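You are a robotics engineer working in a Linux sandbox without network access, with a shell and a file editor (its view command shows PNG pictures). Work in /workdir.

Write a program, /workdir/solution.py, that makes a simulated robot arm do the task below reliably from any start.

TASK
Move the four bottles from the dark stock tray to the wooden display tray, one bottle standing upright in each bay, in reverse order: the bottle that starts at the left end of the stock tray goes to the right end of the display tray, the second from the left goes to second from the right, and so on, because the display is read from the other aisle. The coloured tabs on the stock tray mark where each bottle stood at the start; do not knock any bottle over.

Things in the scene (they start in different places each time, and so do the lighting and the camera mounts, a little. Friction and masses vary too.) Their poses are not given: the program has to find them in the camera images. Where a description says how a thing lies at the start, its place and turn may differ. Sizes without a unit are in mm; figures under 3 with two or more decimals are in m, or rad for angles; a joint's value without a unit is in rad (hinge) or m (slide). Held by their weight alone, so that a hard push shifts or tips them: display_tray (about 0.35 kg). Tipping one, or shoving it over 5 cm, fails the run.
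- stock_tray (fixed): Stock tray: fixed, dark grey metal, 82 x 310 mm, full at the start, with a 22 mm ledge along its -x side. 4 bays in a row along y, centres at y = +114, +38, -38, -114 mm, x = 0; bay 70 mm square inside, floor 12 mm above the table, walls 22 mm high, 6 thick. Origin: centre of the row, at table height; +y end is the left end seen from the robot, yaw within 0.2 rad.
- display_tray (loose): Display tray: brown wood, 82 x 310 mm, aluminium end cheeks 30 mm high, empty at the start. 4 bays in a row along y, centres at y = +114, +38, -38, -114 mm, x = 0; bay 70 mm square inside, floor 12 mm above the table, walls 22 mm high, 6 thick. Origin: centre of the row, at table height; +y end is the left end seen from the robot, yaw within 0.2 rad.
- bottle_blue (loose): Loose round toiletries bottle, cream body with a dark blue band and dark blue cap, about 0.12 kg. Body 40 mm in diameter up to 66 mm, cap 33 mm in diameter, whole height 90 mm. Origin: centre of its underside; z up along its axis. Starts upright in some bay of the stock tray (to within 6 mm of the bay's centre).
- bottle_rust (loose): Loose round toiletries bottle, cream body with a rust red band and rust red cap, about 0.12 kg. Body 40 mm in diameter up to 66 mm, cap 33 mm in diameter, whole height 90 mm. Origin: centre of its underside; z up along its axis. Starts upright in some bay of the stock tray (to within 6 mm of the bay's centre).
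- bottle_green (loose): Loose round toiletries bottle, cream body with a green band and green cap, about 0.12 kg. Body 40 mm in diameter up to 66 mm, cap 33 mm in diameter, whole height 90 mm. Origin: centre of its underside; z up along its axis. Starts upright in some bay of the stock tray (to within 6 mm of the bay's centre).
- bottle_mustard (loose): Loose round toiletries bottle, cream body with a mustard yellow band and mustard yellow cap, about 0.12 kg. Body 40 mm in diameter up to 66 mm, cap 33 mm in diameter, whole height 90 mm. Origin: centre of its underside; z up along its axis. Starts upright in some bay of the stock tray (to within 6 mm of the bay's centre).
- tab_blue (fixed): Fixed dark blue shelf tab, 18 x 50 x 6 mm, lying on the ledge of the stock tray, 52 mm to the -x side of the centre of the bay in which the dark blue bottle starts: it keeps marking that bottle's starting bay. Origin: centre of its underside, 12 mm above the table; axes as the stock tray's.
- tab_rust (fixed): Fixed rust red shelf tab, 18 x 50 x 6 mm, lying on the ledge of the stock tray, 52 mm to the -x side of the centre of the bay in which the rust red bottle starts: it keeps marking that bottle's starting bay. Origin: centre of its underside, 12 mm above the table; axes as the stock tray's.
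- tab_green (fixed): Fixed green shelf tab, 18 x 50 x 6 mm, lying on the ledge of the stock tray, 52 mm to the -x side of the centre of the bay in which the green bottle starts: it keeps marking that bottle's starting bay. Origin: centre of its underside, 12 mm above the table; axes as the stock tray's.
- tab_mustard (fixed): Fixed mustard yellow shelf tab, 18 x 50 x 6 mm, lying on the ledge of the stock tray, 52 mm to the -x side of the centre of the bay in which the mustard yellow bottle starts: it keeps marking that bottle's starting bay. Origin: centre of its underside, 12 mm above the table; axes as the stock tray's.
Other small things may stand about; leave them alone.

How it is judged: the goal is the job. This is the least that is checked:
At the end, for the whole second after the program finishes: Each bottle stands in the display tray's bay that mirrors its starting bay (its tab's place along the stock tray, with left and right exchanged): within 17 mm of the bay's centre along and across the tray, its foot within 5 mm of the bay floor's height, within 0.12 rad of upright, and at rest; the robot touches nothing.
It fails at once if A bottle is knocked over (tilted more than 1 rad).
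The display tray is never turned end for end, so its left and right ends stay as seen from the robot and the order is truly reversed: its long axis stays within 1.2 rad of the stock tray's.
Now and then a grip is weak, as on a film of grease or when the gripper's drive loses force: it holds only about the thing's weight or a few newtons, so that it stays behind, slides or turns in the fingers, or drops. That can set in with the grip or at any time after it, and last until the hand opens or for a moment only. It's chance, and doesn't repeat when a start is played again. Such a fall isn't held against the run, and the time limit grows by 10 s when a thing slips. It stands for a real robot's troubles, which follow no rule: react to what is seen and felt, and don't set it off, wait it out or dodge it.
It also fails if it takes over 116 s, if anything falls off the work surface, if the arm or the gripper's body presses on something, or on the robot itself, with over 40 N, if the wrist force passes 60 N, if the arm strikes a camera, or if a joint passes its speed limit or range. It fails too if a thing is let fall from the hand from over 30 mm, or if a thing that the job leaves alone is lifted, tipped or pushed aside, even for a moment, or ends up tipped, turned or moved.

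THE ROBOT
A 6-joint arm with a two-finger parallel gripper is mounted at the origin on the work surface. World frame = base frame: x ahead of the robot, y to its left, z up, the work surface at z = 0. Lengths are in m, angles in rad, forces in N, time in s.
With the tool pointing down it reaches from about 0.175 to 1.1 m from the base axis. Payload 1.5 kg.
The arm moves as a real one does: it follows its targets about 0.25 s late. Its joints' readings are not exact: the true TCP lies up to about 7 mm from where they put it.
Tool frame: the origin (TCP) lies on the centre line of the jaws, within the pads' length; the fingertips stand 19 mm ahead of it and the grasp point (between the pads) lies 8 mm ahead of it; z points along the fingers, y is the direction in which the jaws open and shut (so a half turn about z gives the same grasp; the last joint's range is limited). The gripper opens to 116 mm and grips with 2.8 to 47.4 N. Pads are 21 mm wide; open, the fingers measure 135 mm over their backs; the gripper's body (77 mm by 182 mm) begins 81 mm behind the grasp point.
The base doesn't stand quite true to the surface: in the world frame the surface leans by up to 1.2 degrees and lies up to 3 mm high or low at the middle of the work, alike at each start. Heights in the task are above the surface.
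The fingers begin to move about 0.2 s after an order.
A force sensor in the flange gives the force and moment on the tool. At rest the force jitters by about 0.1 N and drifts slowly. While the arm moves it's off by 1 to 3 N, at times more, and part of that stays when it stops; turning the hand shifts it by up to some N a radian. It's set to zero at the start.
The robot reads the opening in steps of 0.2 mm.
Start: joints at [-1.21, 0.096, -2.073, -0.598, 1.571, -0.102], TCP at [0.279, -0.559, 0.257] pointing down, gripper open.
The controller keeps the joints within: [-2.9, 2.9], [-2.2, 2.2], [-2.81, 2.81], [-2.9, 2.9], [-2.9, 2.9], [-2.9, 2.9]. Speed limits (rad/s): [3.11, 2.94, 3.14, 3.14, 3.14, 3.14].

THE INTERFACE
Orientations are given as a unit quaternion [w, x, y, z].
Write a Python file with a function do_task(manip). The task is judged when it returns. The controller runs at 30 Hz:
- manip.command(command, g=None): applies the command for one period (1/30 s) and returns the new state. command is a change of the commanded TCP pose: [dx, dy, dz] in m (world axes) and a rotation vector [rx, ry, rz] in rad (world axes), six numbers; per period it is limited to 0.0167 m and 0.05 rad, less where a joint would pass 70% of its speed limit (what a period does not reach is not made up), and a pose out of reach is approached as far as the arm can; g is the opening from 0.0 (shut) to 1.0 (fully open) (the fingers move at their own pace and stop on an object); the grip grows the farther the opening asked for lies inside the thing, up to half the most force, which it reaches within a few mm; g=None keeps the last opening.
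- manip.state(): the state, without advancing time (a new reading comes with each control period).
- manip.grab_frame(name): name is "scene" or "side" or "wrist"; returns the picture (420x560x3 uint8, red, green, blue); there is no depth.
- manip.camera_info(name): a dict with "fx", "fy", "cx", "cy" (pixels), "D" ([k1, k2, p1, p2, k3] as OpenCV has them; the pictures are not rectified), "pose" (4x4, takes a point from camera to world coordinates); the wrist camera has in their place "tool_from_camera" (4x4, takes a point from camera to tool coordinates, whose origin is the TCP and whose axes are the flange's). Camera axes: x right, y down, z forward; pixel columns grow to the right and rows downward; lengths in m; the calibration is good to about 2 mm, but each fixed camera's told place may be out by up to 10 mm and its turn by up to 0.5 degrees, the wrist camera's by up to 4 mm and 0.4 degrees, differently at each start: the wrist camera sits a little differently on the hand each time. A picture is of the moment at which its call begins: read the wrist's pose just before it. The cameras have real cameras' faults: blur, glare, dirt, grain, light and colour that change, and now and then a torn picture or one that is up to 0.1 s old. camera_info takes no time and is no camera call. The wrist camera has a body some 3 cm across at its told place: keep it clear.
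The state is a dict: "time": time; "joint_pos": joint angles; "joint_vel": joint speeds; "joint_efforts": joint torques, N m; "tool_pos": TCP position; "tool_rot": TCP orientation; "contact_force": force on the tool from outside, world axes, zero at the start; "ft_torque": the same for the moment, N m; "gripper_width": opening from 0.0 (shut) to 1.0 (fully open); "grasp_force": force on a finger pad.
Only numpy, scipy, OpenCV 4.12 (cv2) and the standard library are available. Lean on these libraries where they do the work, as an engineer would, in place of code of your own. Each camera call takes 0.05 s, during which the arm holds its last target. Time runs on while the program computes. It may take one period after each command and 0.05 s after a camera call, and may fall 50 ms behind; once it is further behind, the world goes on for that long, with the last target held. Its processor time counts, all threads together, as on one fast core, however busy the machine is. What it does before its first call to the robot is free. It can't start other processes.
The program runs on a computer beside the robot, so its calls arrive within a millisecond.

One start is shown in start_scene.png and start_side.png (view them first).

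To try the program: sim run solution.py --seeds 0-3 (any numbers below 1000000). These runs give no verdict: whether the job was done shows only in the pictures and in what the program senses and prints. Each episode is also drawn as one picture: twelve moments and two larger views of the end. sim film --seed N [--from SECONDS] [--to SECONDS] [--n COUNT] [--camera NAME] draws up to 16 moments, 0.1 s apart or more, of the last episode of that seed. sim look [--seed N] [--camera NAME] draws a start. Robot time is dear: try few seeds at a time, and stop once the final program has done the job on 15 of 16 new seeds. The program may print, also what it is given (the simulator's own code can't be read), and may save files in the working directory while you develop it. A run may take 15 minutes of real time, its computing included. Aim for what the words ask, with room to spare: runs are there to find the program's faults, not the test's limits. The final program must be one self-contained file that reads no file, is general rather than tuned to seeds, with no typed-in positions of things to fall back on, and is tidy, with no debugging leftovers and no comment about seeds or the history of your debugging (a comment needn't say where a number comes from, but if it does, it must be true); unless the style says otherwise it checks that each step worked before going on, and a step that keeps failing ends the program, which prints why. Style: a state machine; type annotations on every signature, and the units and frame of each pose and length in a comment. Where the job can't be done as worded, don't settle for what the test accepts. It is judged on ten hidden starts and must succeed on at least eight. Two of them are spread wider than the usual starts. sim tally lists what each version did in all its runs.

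```bash
cd /workdir; ls -la; sim --help; nproc; python3 -V
```

View /workdir/start_scene.png

View /workdir/start_side.png

```text
total 572
drwxr-xr-x  3 agent agent   4096 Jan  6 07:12 .
drwxr-xr-x 23 root  root    4096 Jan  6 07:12 ..
drwxr-xr-x  2 agent agent   4096 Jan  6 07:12 pics
-rw-r--r--  1 agent agent 291348 Jan  1  1970 start_scene.png
-rw-r--r--  1 agent agent 275897 Jan  1  1970 start_side.png
usage: sim [-h] {run,look,film,tally} ...

positional arguments:
  {run,look,film,tally}

options:
  -h, --help            show this help message and exit
4
Python 3.13.15
```

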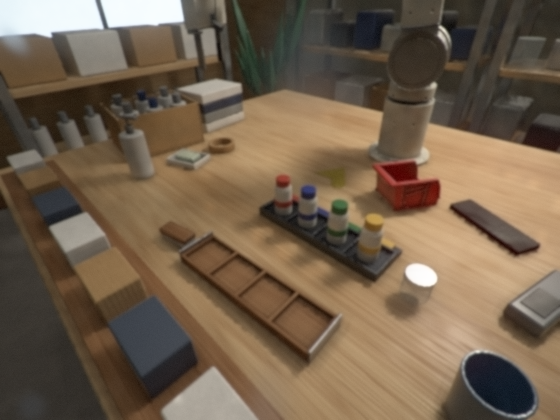

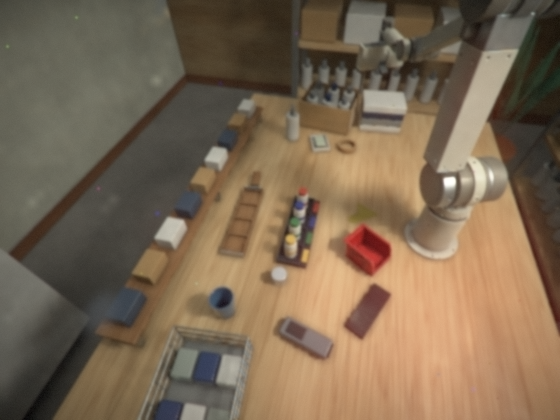

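```bash
cd /workdir; ls -la pics; for c in run look film tally; do sim $c --help; done; for s in 1 2 3; do sim look --seed $s; done; sim look --seed 1 --camera wrist; python3 -c "import numpy,scipy,cv2;print(numpy.__version__,scipy.__version__,cv2.__version__)"; pip list 2>/dev/null
```

```text
total 8
drwxr-xr-x 2 agent agent 4096 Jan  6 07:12 .
drwxr-xr-x 3 agent agent 4096 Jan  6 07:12 ..
usage: sim run [-h] [--seeds SEEDS] [--film] program

positional arguments:
  program

options:
  -h, --help     show this help message and exit
  --seeds SEEDS
  --film
usage: sim look [-h] [--seed SEED] [--camera CAMERA]

options:
  -h, --help       show this help message and exit
  --seed SEED
  --camera CAMERA
usage: sim film [-h] [--seed SEED] [--from START] [--to STOP] [--n N]
                [--camera CAMERA]

options:
  -h, --help       show this help message and exit
  --seed SEED
  --from START
  --to STOP
  --n N
  --camera CAMERA
usage: sim tally [-h] [program]

positional arguments:
  program

options:
  -h, --help  show this help message and exit
picture: /workdir/pics/look_1.png
picture: /workdir/pics/look_2.png
picture: /workdir/pics/look_3.png
picture: /workdir/pics/look_4.png
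2.3.5 1.16.1 4.12.0
```

View /workdir/pics/look_1.png

View /workdir/pics/look_2.png

View /workdir/pics/look_3.png

View /workdir/pics/look_4.png

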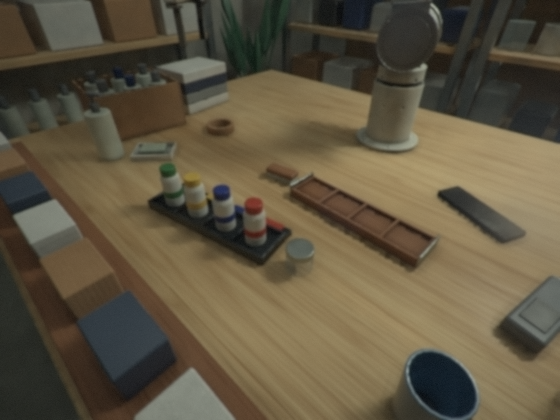

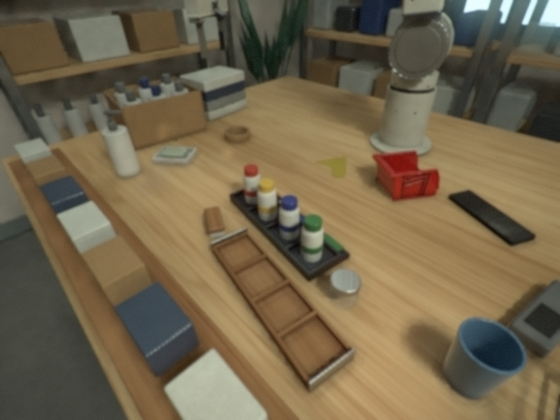

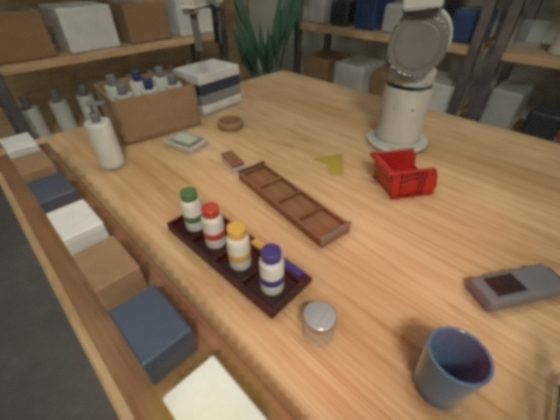

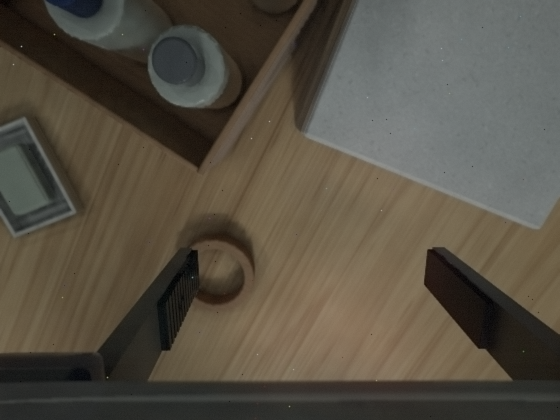

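```bash
cd /workdir; mkdir -p dev data; cat > dev/ex1.py <<'E'
import numpy as np, cv2, pickle, time
from scipy.spatial.transform import Rotation as R
np.set_printoptions(precision=4,suppress=True)
def rot(s): q=s['tool_rot']; return R.from_quat([q[1],q[2],q[3],q[0]])
def do_task(m):
    s=m.state(); print(s); print(rot(s).as_matrix())
    info={n:m.camera_info(n) for n in ('scene','side','wrist')}
    print(info)
E
sim run dev/ex1.py --seeds 1
```

```text
seed 1: ran (1.3 s)
  peaks (forces smoothed over 0.04 s; joint_speed as a share of its limit): {'wrist_N': 0.02, 'joint_speed': 0.0}
  printed:
    {'time': 0.0, 'joint_pos': array([-1.2105,  0.096 , -2.0738, -0.5975,  1.5708, -0.1025]), 'joint_vel': array([-0.0003,  0.0002, -0.0002,  0.0011,  0.0015,  0.0005]), 'joint_efforts': array([  0.0723, -29.0837,  16.3011,  -2.3677,   0.0048,   0.0099]), 'tool_pos': array([ 0.2788, -0.5588,  0.2567]), 'tool_rot': array([-0.0005,  0.8504, -0.5261, -0.0006]), 'contact_force': array([0., 0., 0.]), 'ft_torque': array([0.0099, 0.0066, 0.0037]), 'grasp_force': 0.0, 'gripper_width': 1.0006033442509914}
    [[ 0.4464 -0.8948 -0.0006]
     [-0.8948 -0.4464  0.0015]
     [-0.0016 -0.0002 -1.    ]]
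    {'scene': {'fx': 306.32000000000005, 'fy': 306.32000000000005, 'cx': 278.45000000000005, 'cy': 210.13, 'D': array([0., 0., 0., 0., 0.]), 'pose': array([[-0.6883,  0.4554, -0.5647,  0.8822],
           [ 0.7254,  0.4246, -0.5417,  0.3717],
           [-0.0069, -0.7825, -0.6226,  0.4167],
           [ 0.    ,  0.    ,  0.    ,  1.    ]])}, 'side': {'fx': 304.7566666666667, 'fy': 304.7566666666667, 'cx': 287.94666666666666, 'cy': 209.07999999999998, 'D': array([0., 0., 0., 0., 0.]), 'pose': array([[-0.9801, -0.1329,  0.1473,  0.3638],
           [-0.1976,  0.7192, -0.6661,  0.7875],
           [-0.0174, -0.682 , -0.7312,  0.8819],
           [ 0.    ,  0.    ,  0.    ,  1.    ]])}, 'wrist': {'fx': 375.51500000000004, 'fy': 376.5416666666667, 'cx': 279.5, 'cy': 209.5, 'D': array([-0.0516,  0.06  ,  0.    ,  0.    ,  0.    ]), 'tool_from_camera': array([[-0.0003, -0.9684, -0.2492,  0.0734],
           [ 1.    , -0.0006,  0.0009, -0.0183],
           [-0.001 , -0.2492,  0.9684, -0.1607],
           [ 0.    ,  0.    ,  0.    ,  1.    ]])}}
1 run
```

```bash
cd /workdir; cat > dev/ex2.py <<'E'
import numpy as np, cv2, pickle, time, os
from scipy.spatial.transform import Rotation as R
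np.set_printoptions(precision=4,suppress=True)
def rot(s): q=s['tool_rot']; return R.from_quat([q[1],q[2],q[3],q[0]])
def down(y,t=0): return R.from_euler('z',y)*R.from_euler('x',np.pi)*R.from_euler('y',t)
def do_task(m):
    s=m.state(); P=[s['tool_pos'].copy(),rot(s)]; log=[]; shots=[]
    info={n:m.camera_info(n) for n in ('scene','side','wrist')}
    def move(p,r,v=0.35,w=1.0):
        d=np.array(p)-P[0]; rv=(r*P[1].inv()).as_rotvec()
        T=max(np.linalg.norm(d)/v*1.5,np.linalg.norm(rv)/w*1.5,0.5); n=int(T*30)
        u=np.linspace(0,1,n+1); u=3*u**2-2*u**3
        for k in np.diff(u): log.append(m.command(np.r_[d*k,rv*k]))
        P[:]=[np.array(p),r]
        for i in range(18): log.append(m.command(np.zeros(6)))
        s=log[-1]; print(round(s['time'],2),s['tool_pos']-P[0],(rot(s)*r.inv()).as_rotvec(),s['joint_pos'],s['contact_force'])
    def shot(n): s=m.state(); shots.append((n,s,m.grab_frame(n)))
    shot('scene');shot('side')
    move([0.40,-0.35,0.36],down(-0.6))
    move([0.50,0,0.36],down(0,0.2)); shot('wrist');shot('wrist')
    move([0.50,0,0.30],down(np.pi/2)); shot('wrist')
    move([0.42,0.05,0.2],down(np.pi/2)); shot('wrist')
    move([0.60,0.05,0.2],down(np.pi/2)); shot('wrist');shot('scene');shot('side')
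    k=len([f for f in os.listdir('/workdir/data') if f.startswith('ex2')])
    pickle.dump((info,shots,log),open(f'/workdir/data/ex2_{os.getpid()}_{int(abs(info["scene"]["pose"][0,3])*1e5)}.pk','wb'))
E
sim run dev/ex2.py --seeds 1-3; ls data pics
```

```text
seed 1: ran (11.08 s)
  peaks (forces smoothed over 0.04 s; joint_speed as a share of its limit): {'wrist_N': 1.41, 'joint_speed': 0.31}
  printed:
    1.8 [-0.0011 -0.0006 -0.0015] [ 0.0013  0.0012 -0.0022] [-0.8418 -0.2254 -2.1408 -0.3428  1.5708 -0.2396] [1.6996 2.576  0.2271]
    3.93 [-0.     -0.0013  0.001 ] [ 0.     -0.0016 -0.0015] [-0.1436 -0.3755 -2.3226 -0.5759  1.5992 -0.1393] [1.0253 6.5083 1.0977]
    7.0 [ 0.     -0.0004  0.0006] [ 0.0017 -0.0004 -0.001 ] [-0.1298 -0.2415 -2.2814 -0.4693  1.5726 -1.6996] [-4.952  11.8185 -0.1143]
    8.22 [ 0.0014 -0.0009  0.002 ] [ 0.0016 -0.0007 -0.0002] [-0.0361 -0.2713 -2.5429 -0.7014  1.5724 -1.6068] [-4.6493 11.8679 -0.1247]
    9.63 [-0.0009 -0.0004  0.0013] [ 0.0015 -0.0019  0.    ] [-0.0245  0.1347 -2.1743 -0.7401  1.5724 -1.5953] [-5.0951 11.7602 -0.1071]
seed 2: ran (11.08 s)
  peaks (forces smoothed over 0.04 s; joint_speed as a share of its limit): {'wrist_N': 1.41, 'joint_speed': 0.31}
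  printed:
    1.8 [-0.0011 -0.0006 -0.0015] [ 0.0013  0.0012 -0.0022] [-0.8418 -0.2254 -2.1408 -0.3428  1.5708 -0.2396] [-0.1129  0.7271 -0.1807]
    3.93 [-0.     -0.0013  0.001 ] [ 0.0001 -0.0016 -0.0015] [-0.1436 -0.3755 -2.3226 -0.5759  1.5992 -0.1393] [-0.5048  2.1193  0.6962]
    7.0 [ 0.     -0.0004  0.0006] [ 0.0017 -0.0004 -0.001 ] [-0.1298 -0.2415 -2.2814 -0.4693  1.5726 -1.6996] [-3.3263  2.9512 -0.211 ]
    8.22 [ 0.0014 -0.0009  0.002 ] [ 0.0016 -0.0007 -0.0002] [-0.0361 -0.2713 -2.5429 -0.7014  1.5724 -1.6068] [-3.3632  2.6353  0.1881]
    9.63 [-0.0009 -0.0004  0.0013] [ 0.0015 -0.0019  0.0001] [-0.0245  0.1347 -2.1743 -0.7401  1.5724 -1.5954] [-3.8645  2.5481  0.1509]
seed 3: ran (11.08 s)
  peaks (forces smoothed over 0.04 s; joint_speed as a share of its limit): {'wrist_N': 1.42, 'joint_speed': 0.31}
  printed:
    1.8 [-0.0011 -0.0006 -0.0015] [ 0.0013  0.0012 -0.0022] [-0.8418 -0.2254 -2.1408 -0.3428  1.5708 -0.2396] [-1.1323  0.0723 -0.5   ]
    3.93 [-0.     -0.0013  0.001 ] [ 0.     -0.0016 -0.0015] [-0.1436 -0.3755 -2.3226 -0.5759  1.5992 -0.1393] [-2.097   0.2957 -0.2583]
    7.0 [ 0.     -0.0004  0.0006] [ 0.0017 -0.0004 -0.001 ] [-0.1298 -0.2415 -2.2814 -0.4693  1.5726 -1.6996] [-3.2645 -2.2252 -0.3175]
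    8.22 [ 0.0014 -0.0009  0.002 ] [ 0.0016 -0.0007 -0.0002] [-0.0361 -0.2713 -2.5429 -0.7014  1.5724 -1.6067] [-3.1198 -2.3809 -0.4416]
    9.63 [-0.0009 -0.0004  0.0013] [ 0.0015 -0.0019  0.    ] [-0.0245  0.1347 -2.1743 -0.7401  1.5724 -1.5953] [-3.5333 -2.0963 -0.221 ]
seed 1 drawn, picture: /workdir/pics/film_4_1.png
seed 2 drawn, picture: /workdir/pics/film_4_2.png
seed 3 drawn, picture: /workdir/pics/film_4_3.png
3 run
data:
ex2_1168_88220.pk
ex2_1171_89553.pk
ex2_1172_89604.pk

pics:
film_4_1.png
film_4_2.png
film_4_3.png
look_1.png
look_2.png
look_3.png
look_4.png
```

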